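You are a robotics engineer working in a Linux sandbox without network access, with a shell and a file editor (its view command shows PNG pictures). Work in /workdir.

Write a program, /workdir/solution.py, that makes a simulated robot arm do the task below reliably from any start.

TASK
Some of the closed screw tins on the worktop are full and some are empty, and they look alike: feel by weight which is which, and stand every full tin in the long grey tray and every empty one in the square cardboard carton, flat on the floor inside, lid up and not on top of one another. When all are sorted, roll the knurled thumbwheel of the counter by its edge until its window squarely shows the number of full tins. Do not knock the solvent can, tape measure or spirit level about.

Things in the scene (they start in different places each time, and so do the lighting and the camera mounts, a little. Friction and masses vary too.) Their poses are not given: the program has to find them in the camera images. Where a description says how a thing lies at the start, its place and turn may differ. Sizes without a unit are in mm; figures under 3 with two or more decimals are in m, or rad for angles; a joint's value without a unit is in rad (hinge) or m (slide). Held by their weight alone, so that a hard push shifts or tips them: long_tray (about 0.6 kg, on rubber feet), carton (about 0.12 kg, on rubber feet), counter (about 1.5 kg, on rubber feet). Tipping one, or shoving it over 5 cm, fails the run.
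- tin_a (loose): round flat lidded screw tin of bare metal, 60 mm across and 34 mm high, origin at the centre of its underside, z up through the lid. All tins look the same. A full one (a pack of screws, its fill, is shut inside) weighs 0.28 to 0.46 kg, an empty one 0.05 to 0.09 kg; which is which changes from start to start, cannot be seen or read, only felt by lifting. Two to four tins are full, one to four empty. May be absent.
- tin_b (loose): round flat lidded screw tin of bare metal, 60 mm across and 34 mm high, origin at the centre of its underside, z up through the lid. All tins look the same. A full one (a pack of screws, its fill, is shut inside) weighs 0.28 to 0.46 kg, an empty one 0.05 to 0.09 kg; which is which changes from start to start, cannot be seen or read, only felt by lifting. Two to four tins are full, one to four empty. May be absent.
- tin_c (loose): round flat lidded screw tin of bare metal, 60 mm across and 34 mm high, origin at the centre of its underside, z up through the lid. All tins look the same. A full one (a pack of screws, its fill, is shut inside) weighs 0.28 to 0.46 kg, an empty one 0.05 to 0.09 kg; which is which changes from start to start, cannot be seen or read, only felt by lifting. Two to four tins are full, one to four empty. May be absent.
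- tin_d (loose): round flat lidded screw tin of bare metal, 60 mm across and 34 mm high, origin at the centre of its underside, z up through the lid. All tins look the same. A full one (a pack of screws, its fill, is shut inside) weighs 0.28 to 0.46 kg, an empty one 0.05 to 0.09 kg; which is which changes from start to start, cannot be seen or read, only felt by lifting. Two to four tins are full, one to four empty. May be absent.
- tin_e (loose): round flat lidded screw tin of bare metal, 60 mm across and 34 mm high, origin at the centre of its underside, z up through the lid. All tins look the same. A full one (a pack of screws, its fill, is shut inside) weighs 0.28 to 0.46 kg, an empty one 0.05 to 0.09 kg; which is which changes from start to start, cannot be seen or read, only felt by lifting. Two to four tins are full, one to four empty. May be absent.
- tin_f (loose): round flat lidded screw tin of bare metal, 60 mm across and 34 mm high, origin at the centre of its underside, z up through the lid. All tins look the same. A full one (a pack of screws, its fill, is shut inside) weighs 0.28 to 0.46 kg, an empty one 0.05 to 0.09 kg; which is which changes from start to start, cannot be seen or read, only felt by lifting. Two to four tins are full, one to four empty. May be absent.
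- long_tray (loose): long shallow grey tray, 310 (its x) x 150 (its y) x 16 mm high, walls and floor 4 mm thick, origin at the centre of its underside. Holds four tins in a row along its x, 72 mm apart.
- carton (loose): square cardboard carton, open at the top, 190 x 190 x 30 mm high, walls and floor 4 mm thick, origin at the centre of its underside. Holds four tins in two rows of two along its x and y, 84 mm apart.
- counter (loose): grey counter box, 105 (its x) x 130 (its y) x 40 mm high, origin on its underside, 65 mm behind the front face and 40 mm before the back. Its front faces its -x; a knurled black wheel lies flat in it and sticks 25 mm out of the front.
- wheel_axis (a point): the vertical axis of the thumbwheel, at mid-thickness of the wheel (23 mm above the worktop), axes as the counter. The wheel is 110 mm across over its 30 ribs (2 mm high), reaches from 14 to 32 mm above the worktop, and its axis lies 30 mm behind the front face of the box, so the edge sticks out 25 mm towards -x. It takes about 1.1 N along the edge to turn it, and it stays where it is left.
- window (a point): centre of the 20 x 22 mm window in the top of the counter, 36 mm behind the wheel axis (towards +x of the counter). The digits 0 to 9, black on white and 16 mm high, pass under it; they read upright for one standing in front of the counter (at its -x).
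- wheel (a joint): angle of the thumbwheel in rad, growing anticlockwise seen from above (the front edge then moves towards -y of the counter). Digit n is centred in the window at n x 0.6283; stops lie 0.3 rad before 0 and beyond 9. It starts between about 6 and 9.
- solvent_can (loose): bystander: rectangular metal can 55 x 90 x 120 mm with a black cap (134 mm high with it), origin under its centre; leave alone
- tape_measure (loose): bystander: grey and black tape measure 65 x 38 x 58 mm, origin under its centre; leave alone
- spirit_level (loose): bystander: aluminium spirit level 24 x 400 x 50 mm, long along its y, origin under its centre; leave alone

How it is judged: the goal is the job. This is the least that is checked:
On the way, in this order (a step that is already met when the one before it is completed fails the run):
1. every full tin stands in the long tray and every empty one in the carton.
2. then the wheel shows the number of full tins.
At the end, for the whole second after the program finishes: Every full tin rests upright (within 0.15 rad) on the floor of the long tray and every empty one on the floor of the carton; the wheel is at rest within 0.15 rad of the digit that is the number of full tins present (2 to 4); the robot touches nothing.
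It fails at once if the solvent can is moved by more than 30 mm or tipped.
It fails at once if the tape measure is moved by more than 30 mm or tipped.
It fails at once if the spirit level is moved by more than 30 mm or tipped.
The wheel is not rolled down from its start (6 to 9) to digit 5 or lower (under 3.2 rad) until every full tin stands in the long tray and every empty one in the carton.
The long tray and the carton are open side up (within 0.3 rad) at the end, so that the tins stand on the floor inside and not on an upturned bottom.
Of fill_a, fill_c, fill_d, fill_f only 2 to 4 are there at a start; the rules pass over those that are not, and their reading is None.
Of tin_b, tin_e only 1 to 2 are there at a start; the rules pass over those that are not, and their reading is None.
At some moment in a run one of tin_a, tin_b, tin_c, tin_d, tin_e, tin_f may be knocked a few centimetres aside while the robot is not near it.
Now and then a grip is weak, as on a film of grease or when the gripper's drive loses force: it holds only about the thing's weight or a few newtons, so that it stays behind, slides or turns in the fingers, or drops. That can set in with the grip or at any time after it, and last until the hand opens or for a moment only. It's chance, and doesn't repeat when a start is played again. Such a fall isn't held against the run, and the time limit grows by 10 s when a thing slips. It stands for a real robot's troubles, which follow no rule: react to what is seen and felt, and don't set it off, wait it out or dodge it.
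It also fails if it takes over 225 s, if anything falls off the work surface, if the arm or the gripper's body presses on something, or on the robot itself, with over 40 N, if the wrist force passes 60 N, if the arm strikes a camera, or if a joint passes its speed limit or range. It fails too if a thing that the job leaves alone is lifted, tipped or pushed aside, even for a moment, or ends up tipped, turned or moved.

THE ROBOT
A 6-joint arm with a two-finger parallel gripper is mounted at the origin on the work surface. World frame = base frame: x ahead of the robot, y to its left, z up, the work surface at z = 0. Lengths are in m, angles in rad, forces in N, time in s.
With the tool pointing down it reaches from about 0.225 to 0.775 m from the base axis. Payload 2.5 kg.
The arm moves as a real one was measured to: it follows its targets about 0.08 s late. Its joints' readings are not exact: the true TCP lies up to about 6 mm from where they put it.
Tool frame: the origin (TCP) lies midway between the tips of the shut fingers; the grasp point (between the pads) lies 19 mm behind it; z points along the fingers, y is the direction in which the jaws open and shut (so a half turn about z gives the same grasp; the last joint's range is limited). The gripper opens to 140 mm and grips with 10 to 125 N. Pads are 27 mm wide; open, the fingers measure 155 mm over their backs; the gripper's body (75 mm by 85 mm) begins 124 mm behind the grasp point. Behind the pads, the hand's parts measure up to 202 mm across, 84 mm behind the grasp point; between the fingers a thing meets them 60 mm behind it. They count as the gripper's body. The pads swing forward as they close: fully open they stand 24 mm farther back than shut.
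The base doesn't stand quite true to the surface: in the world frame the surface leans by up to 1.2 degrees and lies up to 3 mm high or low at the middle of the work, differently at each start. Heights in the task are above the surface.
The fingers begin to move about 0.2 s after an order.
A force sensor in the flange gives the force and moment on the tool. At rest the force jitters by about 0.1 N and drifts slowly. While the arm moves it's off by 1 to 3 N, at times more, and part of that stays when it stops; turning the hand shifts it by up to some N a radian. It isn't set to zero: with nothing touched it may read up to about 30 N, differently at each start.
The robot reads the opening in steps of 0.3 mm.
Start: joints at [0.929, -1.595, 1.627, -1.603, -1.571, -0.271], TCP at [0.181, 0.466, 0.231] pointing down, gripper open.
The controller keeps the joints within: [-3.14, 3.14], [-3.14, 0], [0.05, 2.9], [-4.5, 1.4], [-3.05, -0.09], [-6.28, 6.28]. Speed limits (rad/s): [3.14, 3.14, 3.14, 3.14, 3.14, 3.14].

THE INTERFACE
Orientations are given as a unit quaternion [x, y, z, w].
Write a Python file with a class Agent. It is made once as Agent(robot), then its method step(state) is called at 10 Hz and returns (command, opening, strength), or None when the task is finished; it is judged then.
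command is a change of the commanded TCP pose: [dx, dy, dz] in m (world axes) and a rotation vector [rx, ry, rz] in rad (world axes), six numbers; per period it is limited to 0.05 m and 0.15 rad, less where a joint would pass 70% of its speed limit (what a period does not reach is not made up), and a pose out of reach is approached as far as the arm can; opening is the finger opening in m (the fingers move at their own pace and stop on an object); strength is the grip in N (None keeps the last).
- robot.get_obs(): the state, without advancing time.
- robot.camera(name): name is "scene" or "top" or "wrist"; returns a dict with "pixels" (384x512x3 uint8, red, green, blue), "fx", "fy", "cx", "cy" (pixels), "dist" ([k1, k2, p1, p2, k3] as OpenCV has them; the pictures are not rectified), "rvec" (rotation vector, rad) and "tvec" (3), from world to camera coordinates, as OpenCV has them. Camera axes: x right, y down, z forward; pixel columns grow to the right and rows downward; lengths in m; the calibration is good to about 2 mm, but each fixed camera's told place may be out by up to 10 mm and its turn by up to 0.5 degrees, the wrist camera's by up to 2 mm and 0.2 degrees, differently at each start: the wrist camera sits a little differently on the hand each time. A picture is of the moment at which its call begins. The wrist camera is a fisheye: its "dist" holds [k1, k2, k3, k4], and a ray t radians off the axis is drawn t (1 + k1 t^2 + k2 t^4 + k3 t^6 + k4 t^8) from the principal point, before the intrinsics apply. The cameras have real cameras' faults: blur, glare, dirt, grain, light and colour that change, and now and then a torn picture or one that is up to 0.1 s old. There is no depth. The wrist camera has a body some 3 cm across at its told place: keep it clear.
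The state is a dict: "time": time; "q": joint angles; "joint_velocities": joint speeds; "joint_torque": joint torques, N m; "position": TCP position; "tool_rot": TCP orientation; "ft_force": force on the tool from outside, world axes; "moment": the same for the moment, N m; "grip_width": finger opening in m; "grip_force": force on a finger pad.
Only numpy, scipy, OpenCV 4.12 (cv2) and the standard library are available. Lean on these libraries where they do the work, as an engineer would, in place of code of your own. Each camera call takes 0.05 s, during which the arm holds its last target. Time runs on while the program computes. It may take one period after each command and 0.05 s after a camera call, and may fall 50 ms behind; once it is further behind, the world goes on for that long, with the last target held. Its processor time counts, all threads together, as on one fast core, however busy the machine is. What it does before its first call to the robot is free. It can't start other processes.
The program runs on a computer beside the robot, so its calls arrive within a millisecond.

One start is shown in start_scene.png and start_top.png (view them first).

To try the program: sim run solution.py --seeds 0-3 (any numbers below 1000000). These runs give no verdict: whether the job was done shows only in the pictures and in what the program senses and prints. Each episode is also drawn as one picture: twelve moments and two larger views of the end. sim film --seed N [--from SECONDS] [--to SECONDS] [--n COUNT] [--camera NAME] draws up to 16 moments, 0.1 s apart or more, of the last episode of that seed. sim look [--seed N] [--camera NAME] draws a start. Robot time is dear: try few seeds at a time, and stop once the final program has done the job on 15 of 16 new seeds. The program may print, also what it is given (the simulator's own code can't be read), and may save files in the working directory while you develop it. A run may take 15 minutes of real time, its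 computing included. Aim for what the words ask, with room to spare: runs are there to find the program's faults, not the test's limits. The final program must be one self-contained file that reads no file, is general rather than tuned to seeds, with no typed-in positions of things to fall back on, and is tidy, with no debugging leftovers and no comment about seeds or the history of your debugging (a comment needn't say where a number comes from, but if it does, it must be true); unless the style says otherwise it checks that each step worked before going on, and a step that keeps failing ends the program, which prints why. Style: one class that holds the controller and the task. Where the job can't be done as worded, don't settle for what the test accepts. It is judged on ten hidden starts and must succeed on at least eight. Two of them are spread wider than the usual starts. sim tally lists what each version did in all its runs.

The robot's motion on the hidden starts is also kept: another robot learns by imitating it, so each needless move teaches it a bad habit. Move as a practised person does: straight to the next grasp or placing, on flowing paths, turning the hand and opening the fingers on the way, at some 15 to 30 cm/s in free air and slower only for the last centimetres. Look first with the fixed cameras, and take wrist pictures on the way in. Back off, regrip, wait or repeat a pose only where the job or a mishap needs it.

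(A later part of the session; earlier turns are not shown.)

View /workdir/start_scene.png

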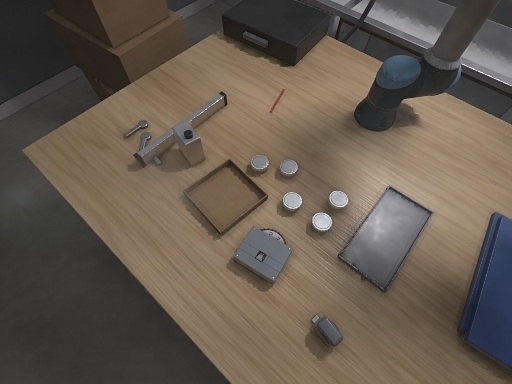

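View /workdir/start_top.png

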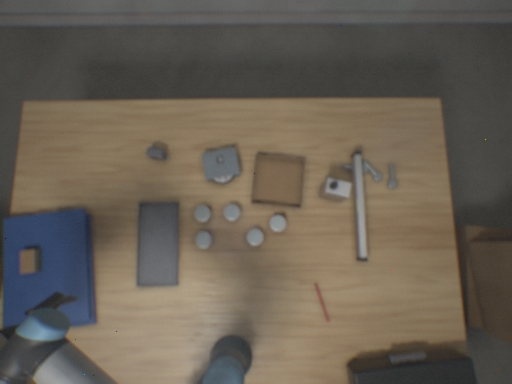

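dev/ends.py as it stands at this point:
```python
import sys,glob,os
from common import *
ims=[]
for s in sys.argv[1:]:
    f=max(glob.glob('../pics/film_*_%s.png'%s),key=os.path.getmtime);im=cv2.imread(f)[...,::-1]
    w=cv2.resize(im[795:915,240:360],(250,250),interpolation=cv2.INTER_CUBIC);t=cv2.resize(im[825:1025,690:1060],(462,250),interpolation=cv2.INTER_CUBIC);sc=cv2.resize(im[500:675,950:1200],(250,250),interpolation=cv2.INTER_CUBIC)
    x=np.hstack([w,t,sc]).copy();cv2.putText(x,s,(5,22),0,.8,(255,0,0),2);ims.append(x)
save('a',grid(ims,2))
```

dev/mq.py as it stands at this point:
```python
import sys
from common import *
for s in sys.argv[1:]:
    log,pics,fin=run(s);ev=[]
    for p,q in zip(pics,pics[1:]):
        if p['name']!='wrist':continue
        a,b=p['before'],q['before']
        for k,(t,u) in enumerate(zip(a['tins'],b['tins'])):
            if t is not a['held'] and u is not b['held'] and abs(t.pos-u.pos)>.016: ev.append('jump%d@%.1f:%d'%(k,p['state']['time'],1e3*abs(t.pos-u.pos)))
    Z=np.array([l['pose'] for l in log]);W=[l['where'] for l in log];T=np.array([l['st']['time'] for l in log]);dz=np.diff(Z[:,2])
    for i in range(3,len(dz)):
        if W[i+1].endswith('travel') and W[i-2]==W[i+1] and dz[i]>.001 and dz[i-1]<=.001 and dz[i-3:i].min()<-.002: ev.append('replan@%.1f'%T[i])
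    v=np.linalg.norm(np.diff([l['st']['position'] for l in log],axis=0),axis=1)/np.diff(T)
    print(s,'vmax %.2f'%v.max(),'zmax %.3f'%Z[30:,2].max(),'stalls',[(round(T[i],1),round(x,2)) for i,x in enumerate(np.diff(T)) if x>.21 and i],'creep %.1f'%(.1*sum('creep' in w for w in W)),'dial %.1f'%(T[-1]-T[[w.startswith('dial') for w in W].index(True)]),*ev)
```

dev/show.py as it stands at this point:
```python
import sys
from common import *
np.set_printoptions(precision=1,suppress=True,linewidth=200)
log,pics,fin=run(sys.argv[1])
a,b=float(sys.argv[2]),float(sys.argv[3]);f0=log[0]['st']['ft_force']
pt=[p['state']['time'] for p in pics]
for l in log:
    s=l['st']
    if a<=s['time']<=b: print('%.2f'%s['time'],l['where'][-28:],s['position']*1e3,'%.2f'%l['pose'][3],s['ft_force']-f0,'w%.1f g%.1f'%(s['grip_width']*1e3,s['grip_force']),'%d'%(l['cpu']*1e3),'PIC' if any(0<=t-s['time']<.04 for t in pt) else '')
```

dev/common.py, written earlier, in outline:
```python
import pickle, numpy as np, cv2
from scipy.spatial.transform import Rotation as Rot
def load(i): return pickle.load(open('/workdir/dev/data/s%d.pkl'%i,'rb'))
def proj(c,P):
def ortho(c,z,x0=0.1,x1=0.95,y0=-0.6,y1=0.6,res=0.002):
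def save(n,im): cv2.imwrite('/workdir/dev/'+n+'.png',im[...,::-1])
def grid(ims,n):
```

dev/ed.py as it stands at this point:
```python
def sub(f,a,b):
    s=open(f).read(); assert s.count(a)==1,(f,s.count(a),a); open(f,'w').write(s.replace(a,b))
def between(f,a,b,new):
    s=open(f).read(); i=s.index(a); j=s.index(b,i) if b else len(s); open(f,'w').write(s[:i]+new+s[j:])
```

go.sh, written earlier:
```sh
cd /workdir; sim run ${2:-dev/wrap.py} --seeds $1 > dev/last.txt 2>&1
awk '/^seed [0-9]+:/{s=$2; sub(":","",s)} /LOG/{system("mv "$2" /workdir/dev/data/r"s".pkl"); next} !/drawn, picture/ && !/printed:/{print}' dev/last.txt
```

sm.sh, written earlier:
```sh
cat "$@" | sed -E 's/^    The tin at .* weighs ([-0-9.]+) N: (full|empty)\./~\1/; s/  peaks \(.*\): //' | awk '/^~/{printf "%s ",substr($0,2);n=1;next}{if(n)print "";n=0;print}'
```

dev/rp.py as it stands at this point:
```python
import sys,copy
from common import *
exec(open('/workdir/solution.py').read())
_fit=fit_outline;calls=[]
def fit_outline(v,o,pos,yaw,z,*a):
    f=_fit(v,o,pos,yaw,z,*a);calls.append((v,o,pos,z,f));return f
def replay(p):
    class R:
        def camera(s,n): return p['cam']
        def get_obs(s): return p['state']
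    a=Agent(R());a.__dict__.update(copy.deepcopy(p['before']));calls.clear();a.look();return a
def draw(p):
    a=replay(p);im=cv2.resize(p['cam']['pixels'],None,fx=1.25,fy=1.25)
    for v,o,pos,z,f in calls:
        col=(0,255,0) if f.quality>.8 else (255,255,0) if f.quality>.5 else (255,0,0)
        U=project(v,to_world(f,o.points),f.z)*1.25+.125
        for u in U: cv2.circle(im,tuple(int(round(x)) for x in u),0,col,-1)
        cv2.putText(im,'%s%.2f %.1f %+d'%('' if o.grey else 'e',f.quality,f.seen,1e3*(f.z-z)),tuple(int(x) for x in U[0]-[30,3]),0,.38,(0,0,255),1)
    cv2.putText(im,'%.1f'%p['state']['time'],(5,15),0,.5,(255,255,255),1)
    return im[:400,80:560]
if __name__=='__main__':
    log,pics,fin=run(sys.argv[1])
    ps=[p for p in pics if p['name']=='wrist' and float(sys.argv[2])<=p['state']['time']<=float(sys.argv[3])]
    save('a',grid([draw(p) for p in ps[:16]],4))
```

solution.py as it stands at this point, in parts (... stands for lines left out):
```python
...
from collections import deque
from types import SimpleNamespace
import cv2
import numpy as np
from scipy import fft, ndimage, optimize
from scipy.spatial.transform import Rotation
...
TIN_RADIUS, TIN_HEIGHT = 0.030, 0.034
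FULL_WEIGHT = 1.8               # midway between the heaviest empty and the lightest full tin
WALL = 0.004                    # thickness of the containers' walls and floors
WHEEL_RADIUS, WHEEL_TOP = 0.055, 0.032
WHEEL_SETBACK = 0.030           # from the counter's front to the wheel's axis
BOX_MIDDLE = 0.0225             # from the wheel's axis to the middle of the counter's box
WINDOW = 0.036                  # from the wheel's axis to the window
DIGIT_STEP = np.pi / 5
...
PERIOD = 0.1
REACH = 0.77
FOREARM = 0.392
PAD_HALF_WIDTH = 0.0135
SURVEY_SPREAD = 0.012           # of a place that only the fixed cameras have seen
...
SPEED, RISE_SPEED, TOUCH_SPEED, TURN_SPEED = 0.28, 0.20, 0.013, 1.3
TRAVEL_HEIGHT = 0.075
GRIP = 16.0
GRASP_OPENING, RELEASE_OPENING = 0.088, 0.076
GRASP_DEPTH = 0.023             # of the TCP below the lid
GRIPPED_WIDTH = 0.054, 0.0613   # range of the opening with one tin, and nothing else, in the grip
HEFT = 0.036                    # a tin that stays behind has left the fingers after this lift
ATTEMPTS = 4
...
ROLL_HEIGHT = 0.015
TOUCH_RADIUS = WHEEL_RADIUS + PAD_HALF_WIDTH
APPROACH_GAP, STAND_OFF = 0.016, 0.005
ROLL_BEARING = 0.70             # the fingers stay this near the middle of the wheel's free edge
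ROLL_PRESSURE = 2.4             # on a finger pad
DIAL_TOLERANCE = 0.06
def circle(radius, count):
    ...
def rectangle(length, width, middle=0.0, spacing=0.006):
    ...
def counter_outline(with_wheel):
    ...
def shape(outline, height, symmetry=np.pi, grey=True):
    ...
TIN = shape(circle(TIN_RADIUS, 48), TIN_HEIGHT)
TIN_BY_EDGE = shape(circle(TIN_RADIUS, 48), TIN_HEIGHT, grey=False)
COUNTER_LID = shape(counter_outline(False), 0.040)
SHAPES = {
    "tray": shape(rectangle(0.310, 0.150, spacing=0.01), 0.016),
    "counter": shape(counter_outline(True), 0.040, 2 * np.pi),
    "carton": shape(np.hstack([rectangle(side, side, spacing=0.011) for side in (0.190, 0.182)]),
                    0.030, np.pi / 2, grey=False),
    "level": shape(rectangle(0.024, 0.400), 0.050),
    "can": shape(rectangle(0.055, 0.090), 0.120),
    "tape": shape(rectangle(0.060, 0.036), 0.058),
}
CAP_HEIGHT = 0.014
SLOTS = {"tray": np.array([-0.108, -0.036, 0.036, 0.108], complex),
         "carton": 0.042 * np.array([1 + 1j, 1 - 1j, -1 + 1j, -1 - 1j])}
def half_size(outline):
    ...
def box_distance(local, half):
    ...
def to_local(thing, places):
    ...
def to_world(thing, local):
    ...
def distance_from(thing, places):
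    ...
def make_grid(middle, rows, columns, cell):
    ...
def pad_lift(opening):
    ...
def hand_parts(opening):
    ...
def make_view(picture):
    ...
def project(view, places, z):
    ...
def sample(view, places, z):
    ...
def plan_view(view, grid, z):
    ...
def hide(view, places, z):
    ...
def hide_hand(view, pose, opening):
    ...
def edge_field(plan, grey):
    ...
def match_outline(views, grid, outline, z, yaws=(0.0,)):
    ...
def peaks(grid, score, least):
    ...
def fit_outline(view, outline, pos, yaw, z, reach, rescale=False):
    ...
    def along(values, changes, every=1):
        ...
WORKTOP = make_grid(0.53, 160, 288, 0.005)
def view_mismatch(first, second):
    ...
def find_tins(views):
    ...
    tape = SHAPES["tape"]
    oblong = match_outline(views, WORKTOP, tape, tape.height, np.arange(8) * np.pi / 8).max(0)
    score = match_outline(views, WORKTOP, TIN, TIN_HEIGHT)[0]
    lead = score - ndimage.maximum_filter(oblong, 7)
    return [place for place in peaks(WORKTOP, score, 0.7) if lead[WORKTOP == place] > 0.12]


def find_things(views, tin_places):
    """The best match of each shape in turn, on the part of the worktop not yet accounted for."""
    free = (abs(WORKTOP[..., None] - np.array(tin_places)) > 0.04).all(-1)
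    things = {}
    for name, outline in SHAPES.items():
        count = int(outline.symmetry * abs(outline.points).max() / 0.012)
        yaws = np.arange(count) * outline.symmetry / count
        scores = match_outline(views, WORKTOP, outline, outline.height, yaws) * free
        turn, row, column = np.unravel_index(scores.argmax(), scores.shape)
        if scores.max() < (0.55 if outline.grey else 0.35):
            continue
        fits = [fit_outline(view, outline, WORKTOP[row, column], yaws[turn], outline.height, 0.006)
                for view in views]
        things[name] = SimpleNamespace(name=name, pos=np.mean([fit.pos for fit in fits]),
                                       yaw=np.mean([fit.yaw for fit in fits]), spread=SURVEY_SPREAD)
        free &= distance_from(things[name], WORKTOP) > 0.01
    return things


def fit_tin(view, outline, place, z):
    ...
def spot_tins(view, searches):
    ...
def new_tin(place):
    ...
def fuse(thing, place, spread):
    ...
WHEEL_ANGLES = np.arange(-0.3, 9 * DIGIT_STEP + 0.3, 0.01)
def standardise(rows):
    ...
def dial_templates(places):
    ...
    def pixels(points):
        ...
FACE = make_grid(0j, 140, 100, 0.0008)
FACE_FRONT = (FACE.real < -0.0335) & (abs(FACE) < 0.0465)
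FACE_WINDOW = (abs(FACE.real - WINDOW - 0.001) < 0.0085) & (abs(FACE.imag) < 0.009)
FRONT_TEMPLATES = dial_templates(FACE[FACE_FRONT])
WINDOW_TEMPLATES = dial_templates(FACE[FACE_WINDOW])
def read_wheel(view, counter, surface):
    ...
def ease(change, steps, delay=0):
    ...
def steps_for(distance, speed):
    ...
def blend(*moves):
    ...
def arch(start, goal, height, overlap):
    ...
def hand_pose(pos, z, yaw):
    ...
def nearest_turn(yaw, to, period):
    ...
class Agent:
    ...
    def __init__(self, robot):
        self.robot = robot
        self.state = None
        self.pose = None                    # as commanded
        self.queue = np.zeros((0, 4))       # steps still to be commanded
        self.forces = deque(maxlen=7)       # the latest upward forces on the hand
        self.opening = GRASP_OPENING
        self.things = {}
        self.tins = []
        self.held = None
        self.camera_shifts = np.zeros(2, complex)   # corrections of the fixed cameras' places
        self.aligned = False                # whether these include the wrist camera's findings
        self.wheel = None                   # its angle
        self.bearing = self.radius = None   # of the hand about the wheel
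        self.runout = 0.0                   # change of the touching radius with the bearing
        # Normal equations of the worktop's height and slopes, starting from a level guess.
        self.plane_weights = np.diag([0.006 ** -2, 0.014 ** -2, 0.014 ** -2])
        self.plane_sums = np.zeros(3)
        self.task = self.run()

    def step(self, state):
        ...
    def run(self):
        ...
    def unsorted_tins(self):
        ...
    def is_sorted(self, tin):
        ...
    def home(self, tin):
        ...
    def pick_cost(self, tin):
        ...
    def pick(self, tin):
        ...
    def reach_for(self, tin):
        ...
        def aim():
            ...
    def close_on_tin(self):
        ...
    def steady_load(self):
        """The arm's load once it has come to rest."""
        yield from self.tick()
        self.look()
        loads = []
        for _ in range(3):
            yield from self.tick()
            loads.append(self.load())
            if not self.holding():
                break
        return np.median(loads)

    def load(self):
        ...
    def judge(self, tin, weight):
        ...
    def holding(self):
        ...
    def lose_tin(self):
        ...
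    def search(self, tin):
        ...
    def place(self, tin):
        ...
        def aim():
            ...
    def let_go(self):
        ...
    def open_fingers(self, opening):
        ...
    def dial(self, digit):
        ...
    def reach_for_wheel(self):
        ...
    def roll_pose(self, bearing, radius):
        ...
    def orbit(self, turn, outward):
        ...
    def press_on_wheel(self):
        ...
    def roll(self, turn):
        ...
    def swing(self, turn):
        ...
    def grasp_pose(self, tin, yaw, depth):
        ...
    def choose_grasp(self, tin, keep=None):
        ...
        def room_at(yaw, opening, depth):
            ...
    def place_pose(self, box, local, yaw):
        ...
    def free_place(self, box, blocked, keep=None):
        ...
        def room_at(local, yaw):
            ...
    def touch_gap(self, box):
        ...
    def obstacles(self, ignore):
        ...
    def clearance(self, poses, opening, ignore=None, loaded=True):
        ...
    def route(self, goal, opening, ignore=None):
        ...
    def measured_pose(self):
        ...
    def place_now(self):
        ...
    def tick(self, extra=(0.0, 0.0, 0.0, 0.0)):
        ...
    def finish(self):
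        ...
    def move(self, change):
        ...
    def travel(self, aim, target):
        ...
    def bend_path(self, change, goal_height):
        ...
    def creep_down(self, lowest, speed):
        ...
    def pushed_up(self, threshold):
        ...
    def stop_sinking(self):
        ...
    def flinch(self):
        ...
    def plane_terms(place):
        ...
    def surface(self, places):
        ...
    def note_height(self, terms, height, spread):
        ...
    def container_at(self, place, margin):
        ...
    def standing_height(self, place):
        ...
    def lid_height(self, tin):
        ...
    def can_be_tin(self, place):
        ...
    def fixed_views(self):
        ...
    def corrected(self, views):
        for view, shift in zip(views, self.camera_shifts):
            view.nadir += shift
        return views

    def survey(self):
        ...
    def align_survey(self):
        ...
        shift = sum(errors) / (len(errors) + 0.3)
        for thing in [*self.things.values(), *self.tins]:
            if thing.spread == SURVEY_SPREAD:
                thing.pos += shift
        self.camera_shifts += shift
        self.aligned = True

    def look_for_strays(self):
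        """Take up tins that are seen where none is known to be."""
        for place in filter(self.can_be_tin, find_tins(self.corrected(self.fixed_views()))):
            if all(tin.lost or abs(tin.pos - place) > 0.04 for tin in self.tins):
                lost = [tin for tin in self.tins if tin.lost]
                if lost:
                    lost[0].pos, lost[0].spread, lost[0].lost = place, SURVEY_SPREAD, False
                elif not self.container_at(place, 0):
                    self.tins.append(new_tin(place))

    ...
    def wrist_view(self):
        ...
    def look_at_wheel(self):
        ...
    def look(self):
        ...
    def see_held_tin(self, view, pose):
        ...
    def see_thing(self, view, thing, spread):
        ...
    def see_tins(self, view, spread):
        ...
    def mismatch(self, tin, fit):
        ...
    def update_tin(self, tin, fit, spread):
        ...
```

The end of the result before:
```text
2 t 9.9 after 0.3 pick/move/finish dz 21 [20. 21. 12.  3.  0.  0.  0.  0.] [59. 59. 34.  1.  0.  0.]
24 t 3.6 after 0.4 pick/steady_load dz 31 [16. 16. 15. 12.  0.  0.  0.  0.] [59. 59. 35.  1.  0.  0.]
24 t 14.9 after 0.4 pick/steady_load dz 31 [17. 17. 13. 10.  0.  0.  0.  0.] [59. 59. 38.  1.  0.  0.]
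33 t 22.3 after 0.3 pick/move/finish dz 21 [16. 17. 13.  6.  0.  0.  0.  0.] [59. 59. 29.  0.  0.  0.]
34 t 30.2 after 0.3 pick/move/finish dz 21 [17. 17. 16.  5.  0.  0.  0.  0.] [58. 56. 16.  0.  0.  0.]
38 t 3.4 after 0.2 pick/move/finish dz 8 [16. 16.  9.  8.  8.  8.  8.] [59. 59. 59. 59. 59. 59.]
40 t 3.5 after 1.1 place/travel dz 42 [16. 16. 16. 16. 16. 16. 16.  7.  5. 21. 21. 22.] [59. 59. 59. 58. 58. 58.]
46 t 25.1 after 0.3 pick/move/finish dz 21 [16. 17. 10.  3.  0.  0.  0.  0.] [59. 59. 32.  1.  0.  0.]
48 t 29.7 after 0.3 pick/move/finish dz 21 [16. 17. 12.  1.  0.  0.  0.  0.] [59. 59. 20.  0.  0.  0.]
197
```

```bash
cd /workdir/dev && md5sum ../solution.py && sh go.sh 100-103 solution.py > f1.txt; sh sm.sh f1.txt; python3 ends.py 100 101 102 103
```

View /workdir/dev/a.png

```text
aa0c18d29e14026fb7ae724166b1ac00  ../solution.py
seed 100: ran (53.25 s, 0.7 s of it while the program computed)
{'wrist_N': 22.83, 'joint_speed': 0.44}
3.95 0.58 3.20 0.96 3.87 0.98 
    Sorted 6 tins, 3 of them full; the counter shows 2.99.
seed 101: ran (54.19 s, 0.69 s of it while the program computed)
{'wrist_N': 47.43, 'joint_speed': 0.44}
0.89 4.58 3.56 0.99 
    The tin met something above the floor.
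3.62 
    Sorted 5 tins, 3 of them full; the counter shows 2.99.
seed 102: ran (56.41 s, 0.76 s of it while the program computed)
{'wrist_N': 24.01, 'joint_speed': 0.45}
3.12 0.73 0.58 0.48 4.12 3.25 
    Sorted 6 tins, 3 of them full; the counter shows 2.99.
seed 103: ran (44.89 s, 0.69 s of it while the program computed)
{'wrist_N': 22.93, 'joint_speed': 0.45}
4.24 3.34 0.61 0.72 0.54 
    Sorted 5 tins, 2 of them full; the counter shows 2.02.
4 run
```

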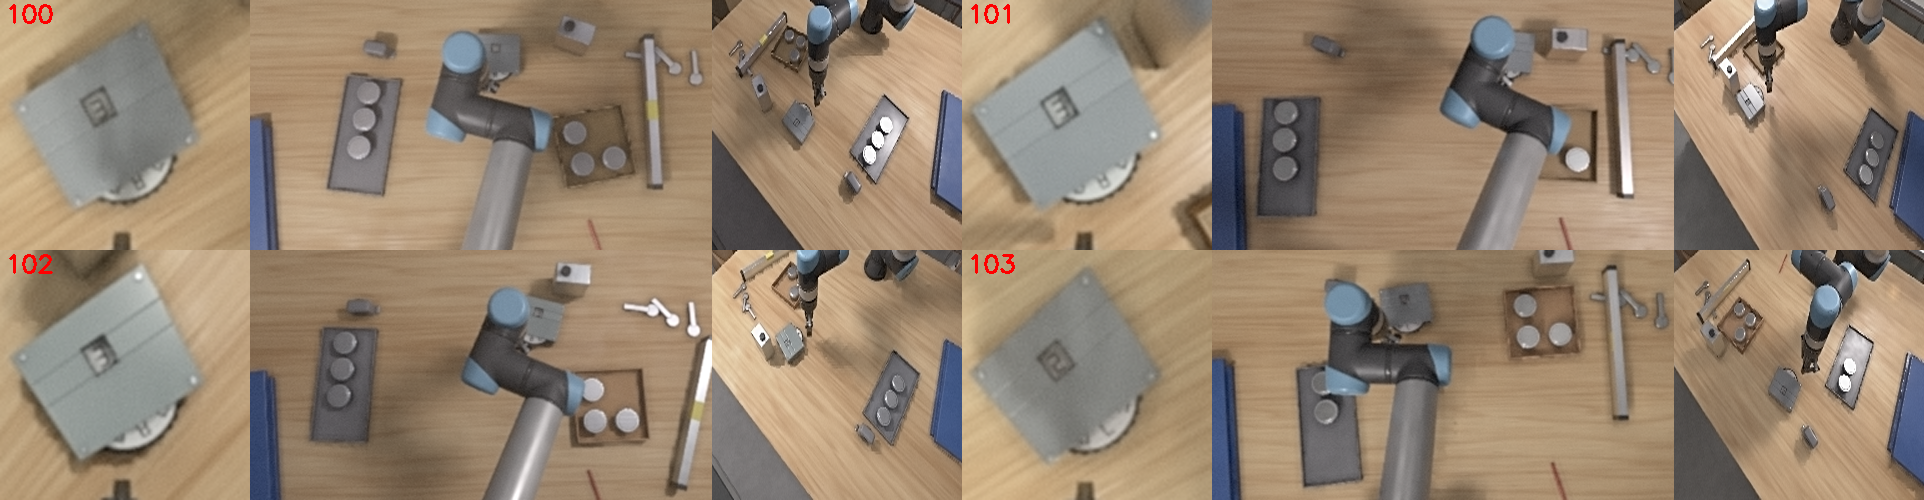

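```bash
cd /workdir && sim film --seed 101 --from 20 --to 35 --n 16 --camera wrist
```

```text
picture: /workdir/pics/part_2_101.png
```

View /workdir/pics/part_2_101.png

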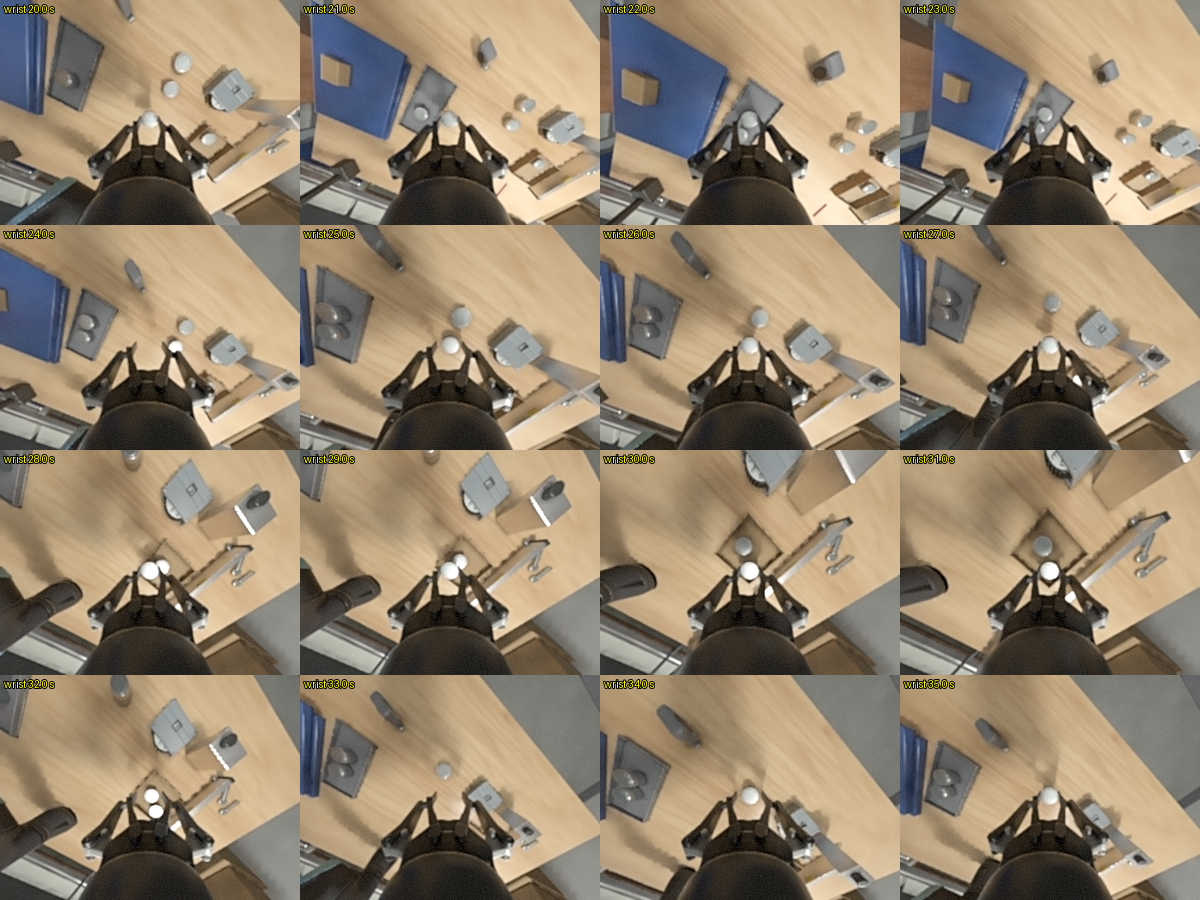

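```bash
cd /workdir/dev && sed -i 's/def fit_outline(v,o,pos,yaw,z,\*a):/def fit_outline(v,o,pos,yaw,z,*a,**k):/; s/f=_fit(v,o,pos,yaw,z,\*a)/f=_fit(v,o,pos,yaw,z,*a,**k)/' rp.py && sh go.sh 101 > o.txt; sh sm.sh o.txt; python3 mq.py 101; python3 rp.py 101 25 30; python3 show.py 101 26.4 29.5
```

View /workdir/dev/a.png

```text
seed 101: ran (52.97 s, 0.37 s of it while the program computed)
{'wrist_N': 22.72, 'joint_speed': 0.44}
1.07 4.33 3.95 1.15 3.85 
    Sorted 5 tins, 3 of them full; the counter shows 2.98.
1 run
101 vmax 0.30 zmax 0.074 stalls [(np.float64(37.6), np.float64(0.25))] creep 2.9 dial 14.0 jump0@28.2:45 replan@28.2
26.42 pick/steady_load [567.7  22.7  43.5] 0.60 [ 0.8  0.3 -1.3] w60.0 g16.2 0 
26.52 place/travel [567.7  22.7  43.5] 0.60 [ 1.  -0.2 -1.4] w60.0 g16.2 4 
26.62 place/travel [567.5  22.7  44.7] 0.60 [ 0.6  0.6 -2.3] w60.0 g16.2 0 
26.72 place/travel [566.7  21.3  50.2] 0.61 [ 2.1  1.3 -1. ] w60.0 g16.2 0 
26.82 place/travel [562.9  14.2  59.9] 0.62 [ 0.3  1.  -0.8] w60.0 g16.2 0 
26.92 place/travel [554.9  -0.6  68.2] 0.63 [0.5 0.1 0.7] w60.0 g16.2 0 
27.02 place/travel [543.4 -21.3  71.4] 0.63 [ 2.7 -0.2 -0.3] w60.0 g16.2 0 
27.12 place/travel [530.1 -44.6  71.6] 0.64 [ 1.4  2.2 -0.8] w60.0 g16.2 0 
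27.22 place/travel [516.6 -68.5  71.6] 0.65 [ 1.   1.6 -0.8] w60.0 g16.2 0 
27.32 place/travel [503.2 -92.4  71.6] 0.66 [ 2.6  1.2 -1.3] w60.0 g16.2 42 PIC
27.47 place/travel [ 488.9 -117.6   71.6] 0.67 [ 3.6  2.7 -0.3] w60.0 g16.2 0 
27.57 place/travel [ 476.3 -140.1   71.6] 0.68 [ 1.6  2.6 -1.1] w60.0 g16.2 0 
27.67 place/travel [ 462.9 -164.    71.6] 0.69 [ 1.1  0.4 -1.1] w60.0 g16.2 0 
27.77 place/travel [ 449.4 -187.8   71.5] 0.70 [1.4 0.6 0.1] w60.0 g16.2 0 
27.87 place/travel [ 436.2 -211.6   70.9] 0.71 [3.3 0.1 0.9] w60.0 g16.2 65 PIC
28.02 place/travel [ 422.7 -235.3   67.5] 0.72 [ 2.9  1.6 -0.9] w60.0 g16.2 0 
28.12 place/travel [ 413.3 -252.    60.9] 0.72 [-0.4 -0.5 -0.9] w60.0 g16.2 0 
28.22 place/travel [ 407.  -263.    51.3] 0.72 [ 1.5 -0.3 -1. ] w60.0 g16.2 51 PIC
28.37 place/travel [ 405.3 -267.7   44.2] 0.72 [-1.9  3.8 23.7] w60.0 g19.3 0 
28.47 place/travel [ 404.6 -268.8   46.1] 0.72 [ 1.2  1.4 -2.1] w60.0 g17.0 0 
28.57 place/travel [ 404.  -276.9   56. ] 0.72 [ 0.4  1.9 -2.2] w60.0 g17.0 0 
28.67 place/travel [ 403.3 -293.8   66.9] 0.73 [ 2.9  1.1 -0.8] w60.0 g17.0 0 
28.77 place/travel [ 402.1 -314.7   70.5] 0.73 [-0.9  1.2 -0.2] w60.0 g17.0 0 
28.87 place/travel [ 400.7 -334.1   66.6] 0.73 [-0.3  0.1 -0.6] w60.0 g17.0 0 
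28.97 place/travel [ 399.7 -347.    58. ] 0.73 [ 1.2 -0.7  0.3] w60.0 g17.0 41 PIC
29.12 place/travel [ 399.4 -351.9   45.9] 0.73 [0.7 1.3 1.2] w60.0 g17.0 0 
29.22 place/travel [ 399.5 -352.1   34.6] 0.73 [ 1.3  0.6 -0.5] w60.0 g17.0 0 
29.32 place/travel [ 399.5 -352.3   24.5] 0.73 [ 0.5  0.3 -0.8] w60.0 g17.0 0 
29.42 place/creep_down [ 399.6 -352.5   18.1] 0.73 [ 0.5  0.3 -1.6] w60.0 g17.0 0
```

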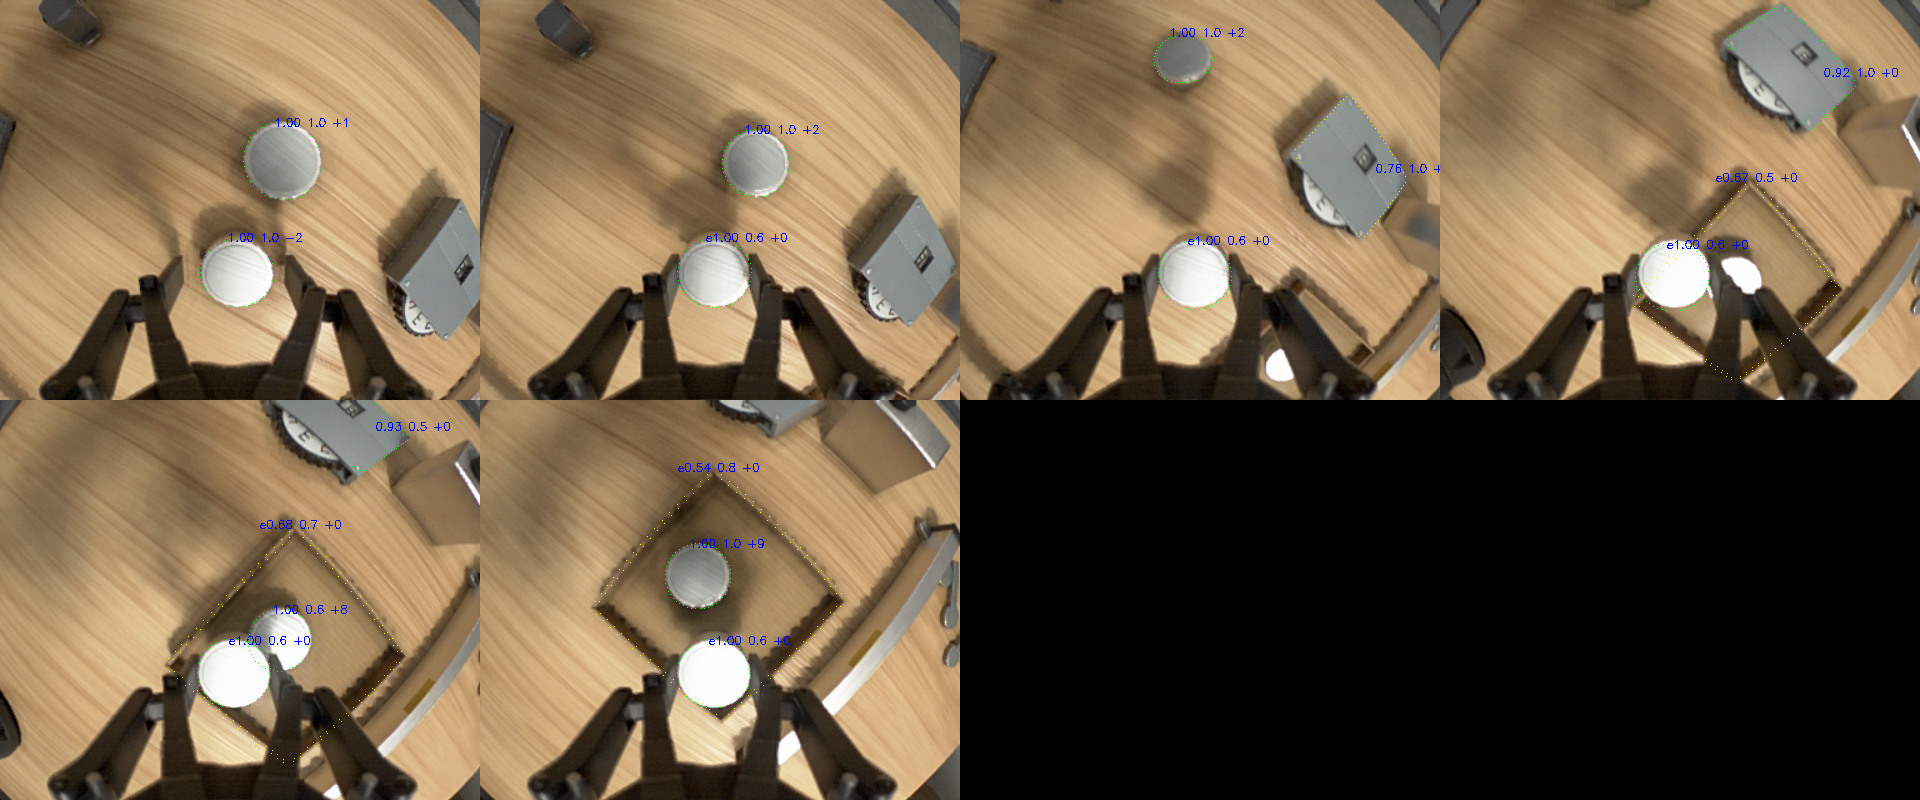

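```bash
cd /workdir/dev && cat > fx.py <<'E'
import sys,time
from common import *
exec(open('../solution.py').read())
for s in list(range(24,50))+[101]:
    log,pics,fin=run(str(s))
    fx=[p for p in pics if p['name']!='wrist'][-2:]
    b=fx[0]['before'];w=[p for p in pics if p['name']=='wrist'][0]['before']
    sh=0 if 'aligned' in b else np.mean([u.origin-t.pos for t,u in zip(w['tins'],fin['tins'])])
    views=[make_view(p['cam']) for p in fx]
    for v,x in zip(views,b['camera_shifts']): v.nadir+=x+sh
    a=Agent(None);a.__dict__.update(b)
    for name in SLOTS:
        box=b['things'][name];g=make_grid(box.pos,112,112,.003);z=a.standing_height(box.pos)
        inside=distance_from(box,g)<-.02
        tins=[t for t in b['tins'] if distance_from(box,t.pos)<0]
        out='%s %-6s'%(s,name)
        for v in views:
            sc=match_outline([v],g,TIN_BY_EDGE if name=='tray' else TIN,z)[0]*inside
            far=np.all([abs(g-t.pos)>.02 for t in tins],0)
            r=[]
            for t in tins:
                m=sc*(abs(g-t.pos)<.02);r.append('%.2f/%2d'%(m.max(),1e3*abs(g.flat[m.argmax()]-t.pos)))
            out+=' | %-32s f%.2f'%(' '.join(r),(sc*far*(sc==ndimage.maximum_filter(sc,9))).max())
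        print(out)
E
python3 fx.py
```

```text
24 tray   | 0.49/ 2 0.48/ 3 0.42/ 2 0.14/18  f0.30 | 0.52/ 8 0.63/ 6 0.72/ 7 0.52/ 7  f0.38
24 carton | 0.89/10 0.89/12                  f0.06 | 0.88/ 6 0.90/ 9                  f0.20
25 tray   | 0.73/ 4 0.67/ 6                  f0.31 | 0.62/ 3 0.83/ 5                  f0.30
25 carton | 0.84/ 8 0.73/ 8 0.23/ 7 0.81/ 9  f0.33 | 0.73/ 7 0.71/ 5 0.56/ 5 0.73/ 7  f0.17
26 tray   | 0.37/ 4 0.36/ 6 0.13/18          f0.23 | 0.78/ 8 0.73/10 0.83/ 9          f0.20
26 carton | 0.87/10 0.87/12 0.86/10          f0.04 | 0.88/ 5 0.88/ 5 0.87/ 8          f0.21
27 tray   | 0.58/ 9 0.47/ 6 0.25/ 9          f0.26 | 0.41/10 0.43/ 5 0.43/10          f0.24
27 carton | 0.89/ 0 0.89/ 5 0.89/ 2          f0.04 | 0.91/ 2 0.92/ 7 0.91/ 5          f0.26
28 tray   | 0.80/ 4 0.75/ 5 0.81/ 2          f0.29 | 0.87/ 3 0.86/ 3 0.87/ 2          f0.30
28 carton | 0.80/ 8 0.35/11 0.82/10          f0.60 | 0.85/ 8 0.83/14 0.86/10          f0.20
29 tray   | 0.34/ 5 0.44/ 3 0.16/19          f0.23 | 0.14/ 7 0.33/18 0.56/ 3          f0.36
29 carton | 0.89/ 6 0.89/ 6                  f0.07 | 0.78/ 6 0.81/ 5                  f0.09
30 tray   | 0.72/ 5 0.66/ 7 0.70/ 5          f0.30 | 0.86/ 5 0.69/ 7 0.84/ 5          f0.30
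30 carton | 0.37/14 0.88/ 7                  f0.26 | 0.76/ 2 0.84/ 4                  f0.18
31 tray   | 0.48/ 2 0.54/ 2                  f0.31 | 0.93/ 1 0.88/ 2                  f0.33
31 carton | 0.21/16 0.31/ 9 0.14/19          f0.63 | 0.26/19 0.79/ 1 0.73/ 4          f0.73
32 tray   | 0.08/19 0.34/ 6 0.09/18          f0.19 | 0.20/14 0.13/18 0.72/ 1          f0.41
32 carton | 0.83/ 7 0.82/ 6                  f0.02 | 0.88/ 2 0.87/ 5                  f0.25
33 tray   | 0.14/19 0.05/ 0 0.20/ 2 0.38/ 0  f0.20 | 0.58/ 2 0.41/ 3 0.77/ 2 0.48/ 3  f0.42
33 carton | 0.89/ 5                          f0.08 | 0.88/ 6                          f0.30
34 tray   | 0.81/ 5 0.81/ 4 0.82/ 5          f0.30 | 0.75/ 3 0.92/ 1 0.90/ 2          f0.30
34 carton | 0.86/ 7 0.41/ 7 0.82/10          f0.33 | 0.87/ 9 0.86/ 2 0.88/ 6          f0.31
35 tray   | 0.35/ 5 0.01/19 0.33/ 3 0.32/ 4  f0.29 | 0.70/ 5 0.66/ 9 0.71/ 6 0.51/ 6  f0.16
35 carton | 0.88/ 6                          f0.10 | 0.84/ 3                          f0.23
36 tray   | 0.60/ 6 0.64/ 4 0.29/ 2          f0.21 | 0.69/ 6 0.60/ 5 0.51/ 6          f0.33
36 carton | 0.84/ 5 0.86/ 3 0.83/ 2          f0.00 | 0.88/ 8 0.90/ 6 0.90/ 5          f0.27
37 tray   | 0.65/ 0 0.51/ 3                  f0.27 | 0.94/10 0.92/ 9                  f0.43
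37 carton | 0.33/18 0.88/ 9 0.87/12          f0.45 | 0.84/ 7 0.88/ 5 0.86/ 5          f0.41
38 tray   | 0.08/17 0.16/ 2                  f0.23 | 0.81/ 5 0.17/14                  f0.32
38 carton | 0.89/ 9 0.87/ 8 0.87/10          f0.09 | 0.76/ 1 0.69/ 1 0.64/ 3          f0.16
39 tray   | 0.77/ 7 0.74/ 7                  f0.30 | 0.60/ 5 0.83/ 5                  f0.31
39 carton | 0.80/ 4 0.46/ 8 0.45/10 0.18/13  f0.21 | 0.86/ 7 0.88/ 5 0.86/ 4 0.72/ 6  f0.13
40 tray   | 0.67/ 5 0.58/ 8 0.32/10          f0.31 | 0.92/ 1 0.92/ 1 0.74/ 2          f0.31
40 carton | 0.87/ 8 0.86/11                  f0.16 | 0.86/ 8 0.84/ 7                  f0.21
41 tray   | 0.68/ 3 0.70/ 1                  f0.30 | 0.80/ 3 0.89/ 1                  f0.30
41 carton | 0.41/11 0.55/ 9 0.09/19          f0.56 | 0.89/ 7 0.88/ 6 0.59/18          f0.29
42 tray   | 0.67/ 3 0.70/ 4 0.69/ 6 0.38/ 5  f0.19 | 0.81/ 2 0.76/ 4 0.70/ 4 0.75/ 5  f0.22
42 carton | 0.01/19                          f0.86 | 0.05/12                          f0.87
43 tray   | 0.56/ 5 0.55/ 4 0.59/ 5          f0.29 | 0.93/ 1 0.94/ 0 0.93/ 1          f0.30
43 carton | 0.79/ 5 0.81/ 2 0.35/12          f0.13 | 0.78/12 0.73/ 3 0.76/ 6          f0.17
44 tray   | 0.20/ 3 0.17/19 0.11/19 0.13/ 3  f0.19 | 0.23/ 5 0.53/ 2 0.16/16 0.46/ 5  f0.24
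44 carton | 0.61/19                          f0.88 | 0.61/18                          f0.82
45 tray   | 0.49/ 5 0.50/ 5 0.66/ 5          f0.31 | 0.89/ 2 0.55/ 7 0.68/ 7          f0.49
45 carton | 0.32/13 0.88/ 5 0.87/ 6          f0.28 | 0.84/ 3 0.87/ 1 0.84/ 3          f0.10
46 tray   | 0.48/ 8 0.42/10                  f0.29 | 0.90/ 5 0.89/ 7                  f0.28
46 carton | 0.46/11 0.35/ 8 0.35/19 0.75/12  f0.66 | 0.89/ 8 0.78/ 8 0.76/13 0.86/ 7  f0.23
47 tray   | 0.08/14 0.12/12                  f0.25 | 0.75/ 4 0.24/16                  f0.37
47 carton | 0.88/ 5 0.88/ 6 0.87/ 5          f0.03 | 0.89/ 3 0.89/ 3 0.89/ 1          f0.15
48 tray   | 0.50/ 6 0.49/ 6 0.46/ 5          f0.14 | 0.45/ 9 0.36/ 9 0.46/ 9          f0.27
48 carton | 0.30/19 0.89/ 6 0.88/10          f0.31 | 0.75/ 3 0.82/ 3 0.85/ 3          f0.16
49 tray   | 0.71/ 1 0.71/ 4                  f0.31 | 0.69/ 1 0.63/ 1                  f0.31
49 carton | 0.26/11 0.74/12 0.54/12 0.84/11  f0.41 | 0.62/15 0.81/13 0.81/ 8 0.83/11  f0.00
101 tray   | 0.07/19 0.12/ 6 0.26/ 1          f0.26 | 0.72/ 3 0.18/ 9 0.48/ 1          f0.26
101 carton | 0.84/12 0.83/13                  f0.13 | 0.64/ 6 0.63/ 6                  f0.37
```

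```bash
cd /workdir/dev && python3 - <<'E'
from ed import *
f='../solution.py'
sub(f,'''def find_things(views, tin_places):''','''def find_tins_near(views, place, z, on_grey):
    """Places, within the range of a knock from `place`, where either view shows a lid."""
    outline, least = (TIN_BY_EDGE, 0.55) if on_grey else (TIN, 0.7)
    grid = make_grid(place, 80, 80, 0.003)
    score = np.max([match_outline([view], grid, outline, z)[0] for view in views], 0)
    return [peak for peak in peaks(grid, score, least) if abs(peak - place) < 0.07]


def find_things(views, tin_places):''')
sub(f,'''        """The arm's load once it has come to rest."""
        yield from self.tick()
        self.look()
''','''        """The arm's load once it has come to rest; the cameras use the time that takes."""
        self.look_for_knocks()
        self.look()
''')
sub(f,'''    def look_for_strays(self):''','''    def look_for_knocks(self):
        """Move a tin that is not seen in its place to a lid nearby that no other tin explains."""
        views, moves = self.corrected(self.fixed_views()), []
        for tin in self.tins:
            if tin is self.held or tin.lost or tin.fallen:
                continue
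            on_tray = self.container_at(tin.pos, 0) is self.things["tray"]
            places = find_tins_near(views, tin.pos, self.lid_height(tin), on_tray)
            if all(abs(place - tin.pos) > 0.018 for place in places):
                others = np.array([other.pos for other in self.tins if other is not tin])
                moves += [(tin, place) for place in filter(self.can_be_tin, places)
                          if abs(others - place).min() > 1.5 * TIN_RADIUS]
        if moves:
            tin, place = min(moves, key=lambda move: abs(move[1] - move[0].pos))
            print(f"The tin at {tin.pos:.3f} has moved to {place:.3f}.")
            tin.pos, tin.spread = place, SURVEY_SPREAD

    def look_for_strays(self):''')
E
cat > fx2.py <<'E'
import sys,time
from common import *
exec(open('../solution.py').read())
for s in list(range(24,50))+[101]:
    log,pics,fin=run(str(s))
    fx=[p for p in pics if p['name']!='wrist'][-2:]
    b=fx[0]['before'];w=[p for p in pics if p['name']=='wrist'][0]['before']
    sh=0 if 'aligned' in b else np.mean([u.origin-t.pos for t,u in zip(w['tins'],fin['tins'])])
    class R:
        def camera(s,n): return [p for p in fx if p['name']==n][0]['cam']
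    a=Agent(R());a.__dict__.update(b);a.camera_shifts=np.array(a.camera_shifts)+sh
    t=time.process_time();a.look_for_knocks();print(s,'%.0f ms'%(1e3*(time.process_time()-t)),end='; ')
E
python3 fx2.py; sh go.sh 101,42,44 > o.txt; echo; sh sm.sh o.txt; python3 mq.py 101 42 44
```

```text
24 51 ms; 25 32 ms; 26 56 ms; 27 24 ms; 28 26 ms; 29 23 ms; 30 36 ms; The tin at 0.379-0.382j has moved to 0.424-0.379j.
31 23 ms; 32 30 ms; 33 27 ms; 34 32 ms; 35 27 ms; 36 29 ms; 37 29 ms; 38 24 ms; 39 30 ms; 40 26 ms; 41 33 ms; 42 26 ms; 43 26 ms; The tin at 0.338-0.252j has moved to 0.344-0.225j.
44 22 ms; 45 21 ms; 46 22 ms; 47 18 ms; 48 23 ms; 49 29 ms; 101 21 ms; 
seed 101: ran (53.05 s, 0.8 s of it while the program computed)
{'wrist_N': 16.29, 'joint_speed': 0.44}
1.12 4.21 3.94 
    The tin at 0.491-0.262j has moved to 0.452-0.271j.
1.00 3.61 
    Sorted 5 tins, 3 of them full; the counter shows 2.99.
seed 42: ran (52.26 s, 0.66 s of it while the program computed)
{'wrist_N': 22.41, 'joint_speed': 0.49}
3.41 3.32 0.70 3.15 
    The tin at 0.409-0.239j has moved to 0.439-0.269j.
3.57 0.87 
    Sorted 5 tins, 4 of them full; the counter shows 4.04.
seed 44: ran (62.78 s, 0.28 s of it while the program computed)
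{'wrist_N': 18.32, 'joint_speed': 0.42}
    The tin stayed behind.
3.84 0.91 3.07 3.42 
    The tin at 0.336-0.251j has moved to 0.342-0.224j.
3.47 0.94 
    Sorted 5 tins, 4 of them full; the counter shows 3.99.
3 run
101 vmax 0.30 zmax 0.074 stalls [(np.float64(4.3), np.float64(0.25)), (np.float64(11.1), np.float64(0.25)), (np.float64(19.2), np.float64(0.25)), (np.float64(26.6), np.float64(0.25)), (np.float64(34.0), np.float64(0.25)), (np.float64(37.7), np.float64(0.25))] creep 3.0 dial 14.0
42 vmax 0.30 zmax 0.083 stalls [(np.float64(4.3), np.float64(0.25)), (np.float64(10.7), np.float64(0.25)), (np.float64(16.8), np.float64(0.25)), (np.float64(23.1), np.float64(0.25)), (np.float64(30.9), np.float64(0.25)), (np.float64(38.8), np.float64(0.25)), (np.float64(41.6), np.float64(0.25))] creep 3.2 dial 9.4
44 vmax 0.30 zmax 0.101 stalls [(np.float64(3.8), np.float64(0.25)), (np.float64(6.3), np.float64(0.25)), (np.float64(13.3), np.float64(0.25)), (np.float64(19.7), np.float64(0.25)), (np.float64(28.6), np.float64(0.25)), (np.float64(37.1), np.float64(0.25)), (np.float64(48.0), np.float64(0.25)), (np.float64(50.6), np.float64(0.25))] creep 4.3 dial 10.9 replan@45.1
```

```bash
cd /workdir/dev && sed -i 's/if abs(peak - place) < 0.07\]/if abs(peak - place) < 0.09]/' ../solution.py && python3 fx2.py; echo; python3 show.py 44 43.5 47.5; python3 rp.py 44 43 48
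```

View /workdir/dev/a.png

```text
24 26 ms; 25 15 ms; 26 26 ms; 27 21 ms; 28 29 ms; 29 17 ms; 30 17 ms; The tin at 0.379-0.382j has moved to 0.424-0.379j.
31 17 ms; 32 20 ms; 33 21 ms; 34 20 ms; 35 23 ms; 36 18 ms; 37 19 ms; 38 19 ms; 39 17 ms; 40 16 ms; 41 18 ms; 42 18 ms; 43 19 ms; 44 17 ms; 45 14 ms; 46 18 ms; 47 16 ms; 48 20 ms; 49 21 ms; 101 16 ms; 
43.58 pick/reach_for/travel [521.6 183.3  72.9] 0.24 [-1.1 -1.9  1.3] w88.1 g0.0 0 
43.68 pick/reach_for/travel [510.6 158.4  72.9] 0.23 [ 0.6 -1.5  1.3] w88.1 g0.0 0 
43.78 pick/reach_for/travel [499.6 133.4  72.8] 0.22 [ 0.8 -2.6  0.2] w88.1 g0.0 0 
43.88 pick/reach_for/travel [488.6 108.5  72.9] 0.21 [ 1.5 -1.7 -1.5] w88.1 g0.0 0 
43.98 pick/reach_for/travel [477.6  83.5  72.8] 0.20 [ 1.9 -2.2  0.6] w88.1 g0.0 0 
44.08 pick/reach_for/travel [466.7  58.5  72.8] 0.19 [ 0.5 -1.9  1. ] w88.1 g0.0 0 
44.18 pick/reach_for/travel [455.7  33.6  72.8] 0.18 [ 0.8 -1.5 -0.8] w88.1 g0.0 0 
44.28 pick/reach_for/travel [444.7   8.7  72.8] 0.17 [ 0.4 -1.8  0.7] w88.1 g0.0 0 
44.38 pick/reach_for/travel [433.7 -16.3  72.8] 0.16 [ 1.  -2.   1.2] w88.1 g0.0 0 
44.48 pick/reach_for/travel [422.7 -41.2  72.8] 0.15 [ 1.7 -3.  -0. ] w88.1 g0.0 36 PIC
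44.63 pick/reach_for/travel [411.  -67.7  72.8] 0.14 [ 2.2 -1.3 -0.1] w88.1 g0.0 0 
44.73 pick/reach_for/travel [400.7 -91.1  72.8] 0.13 [ 0.8 -1.8  2.1] w88.1 g0.0 0 
44.83 pick/reach_for/travel [ 389.8 -116.    72.8] 0.12 [ 0.4 -1.7  1.6] w88.1 g0.0 0 
44.93 pick/reach_for/travel [ 378.8 -141.    72.8] 0.12 [ 1.9 -2.1  0.7] w88.1 g0.0 0 
45.03 pick/reach_for/travel [ 367.9 -165.8   72.8] 0.11 [ 0.7 -2.4  0.7] w88.1 g0.0 0 
45.13 pick/reach_for/travel [ 357.6 -189.1   72. ] 0.10 [-0.1 -3.2  1.3] w88.1 g0.0 60 PIC
45.28 pick/reach_for/travel [ 349.2 -207.4   69.9] 0.13 [ 1.6 -1.7 -0.2] w88.1 g0.0 0 
45.38 pick/reach_for/travel [ 346.2 -213.7   69.4] 0.20 [ 0.9 -2.1 -0.3] w88.1 g0.0 0 
45.48 pick/reach_for/travel [ 345.  -216.9   71.4] 0.30 [ 0.9 -3.1 -0.5] w88.1 g0.0 0 
45.58 pick/reach_for/travel [ 344.8 -217.9   72.8] 0.42 [ 1.  -1.5 -0.2] w76.2 g0.0 0 
45.68 pick/reach_for/travel [ 344.5 -218.8   73. ] 0.55 [ 1.2 -1.1 -0.8] w75.9 g0.0 0 
45.78 pick/reach_for/travel [ 344.1 -219.9   73. ] 0.68 [ 1.5 -0.5  0.4] w75.9 g0.0 0 
45.88 pick/reach_for/travel [ 343.8 -221.    73. ] 0.80 [1.5 0.3 1.9] w75.9 g0.0 0 
45.98 pick/reach_for/travel [ 343.4 -222.2   73. ] 0.93 [ 0.9 -0.7  0.5] w75.9 g0.0 0 
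46.08 pick/reach_for/travel [ 343.1 -223.3   73. ] 1.05 [0.9 0.1 0. ] w75.9 g0.0 0 
46.18 pick/reach_for/travel [ 342.7 -224.5   73. ] 1.18 [ 0.3 -0.1  0.6] w75.9 g0.0 0 
46.28 pick/reach_for/travel [ 342.4 -225.7   73. ] 1.30 [-0.6 -0.3  0.5] w75.9 g0.0 0 
46.38 pick/reach_for/travel [ 342.1 -226.9   72.3] 1.41 [ 0.1 -1.1  2.6] w75.9 g0.0 0 
46.48 pick/reach_for/travel [ 341.8 -228.    68.8] 1.48 [-1.9 -1.8  1.3] w75.9 g0.0 0 
46.58 pick/reach_for/travel [ 341.6 -228.9   61.6] 1.50 [-0.2 -0.5 -0.8] w75.9 g0.0 0 
46.68 pick/reach_for/travel [ 341.4 -229.4   51.5] 1.50 [-0.5 -0.6  0.4] w75.9 g0.0 54 PIC
46.83 pick/reach_for/travel [ 341.3 -229.7   39.5] 1.50 [-0.3 -0.9  0.8] w75.9 g0.0 0 
46.93 pick/reach_for/travel [ 340.9 -229.7   29.2] 1.50 [-2.3 -1.7  0.2] w75.9 g0.0 0 
47.03 pick/reach_for/travel [ 340.3 -229.7   20.4] 1.50 [-0.1 -0.7 -0.1] w75.9 g0.0 0 
47.13 pick/reach_for [ 340.1 -229.7   15. ] 1.50 [-0.1  0.  -0.4] w75.9 g0.0 0 
47.23 pick/close_on_tin [ 340.1 -229.7   13.1] 1.50 [-0.3  0.1  0.2] w75.9 g0.0 30 PIC
47.38 pick/close_on_tin [ 340.2 -229.8   13. ] 1.50 [-0.2 -0.1  0.6] w75.9 g0.0 0 
47.48 pick/close_on_tin [ 340.2 -229.8   13. ] 1.50 [-0.1  0.1  0.6] w75.9 g0.0 0
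```

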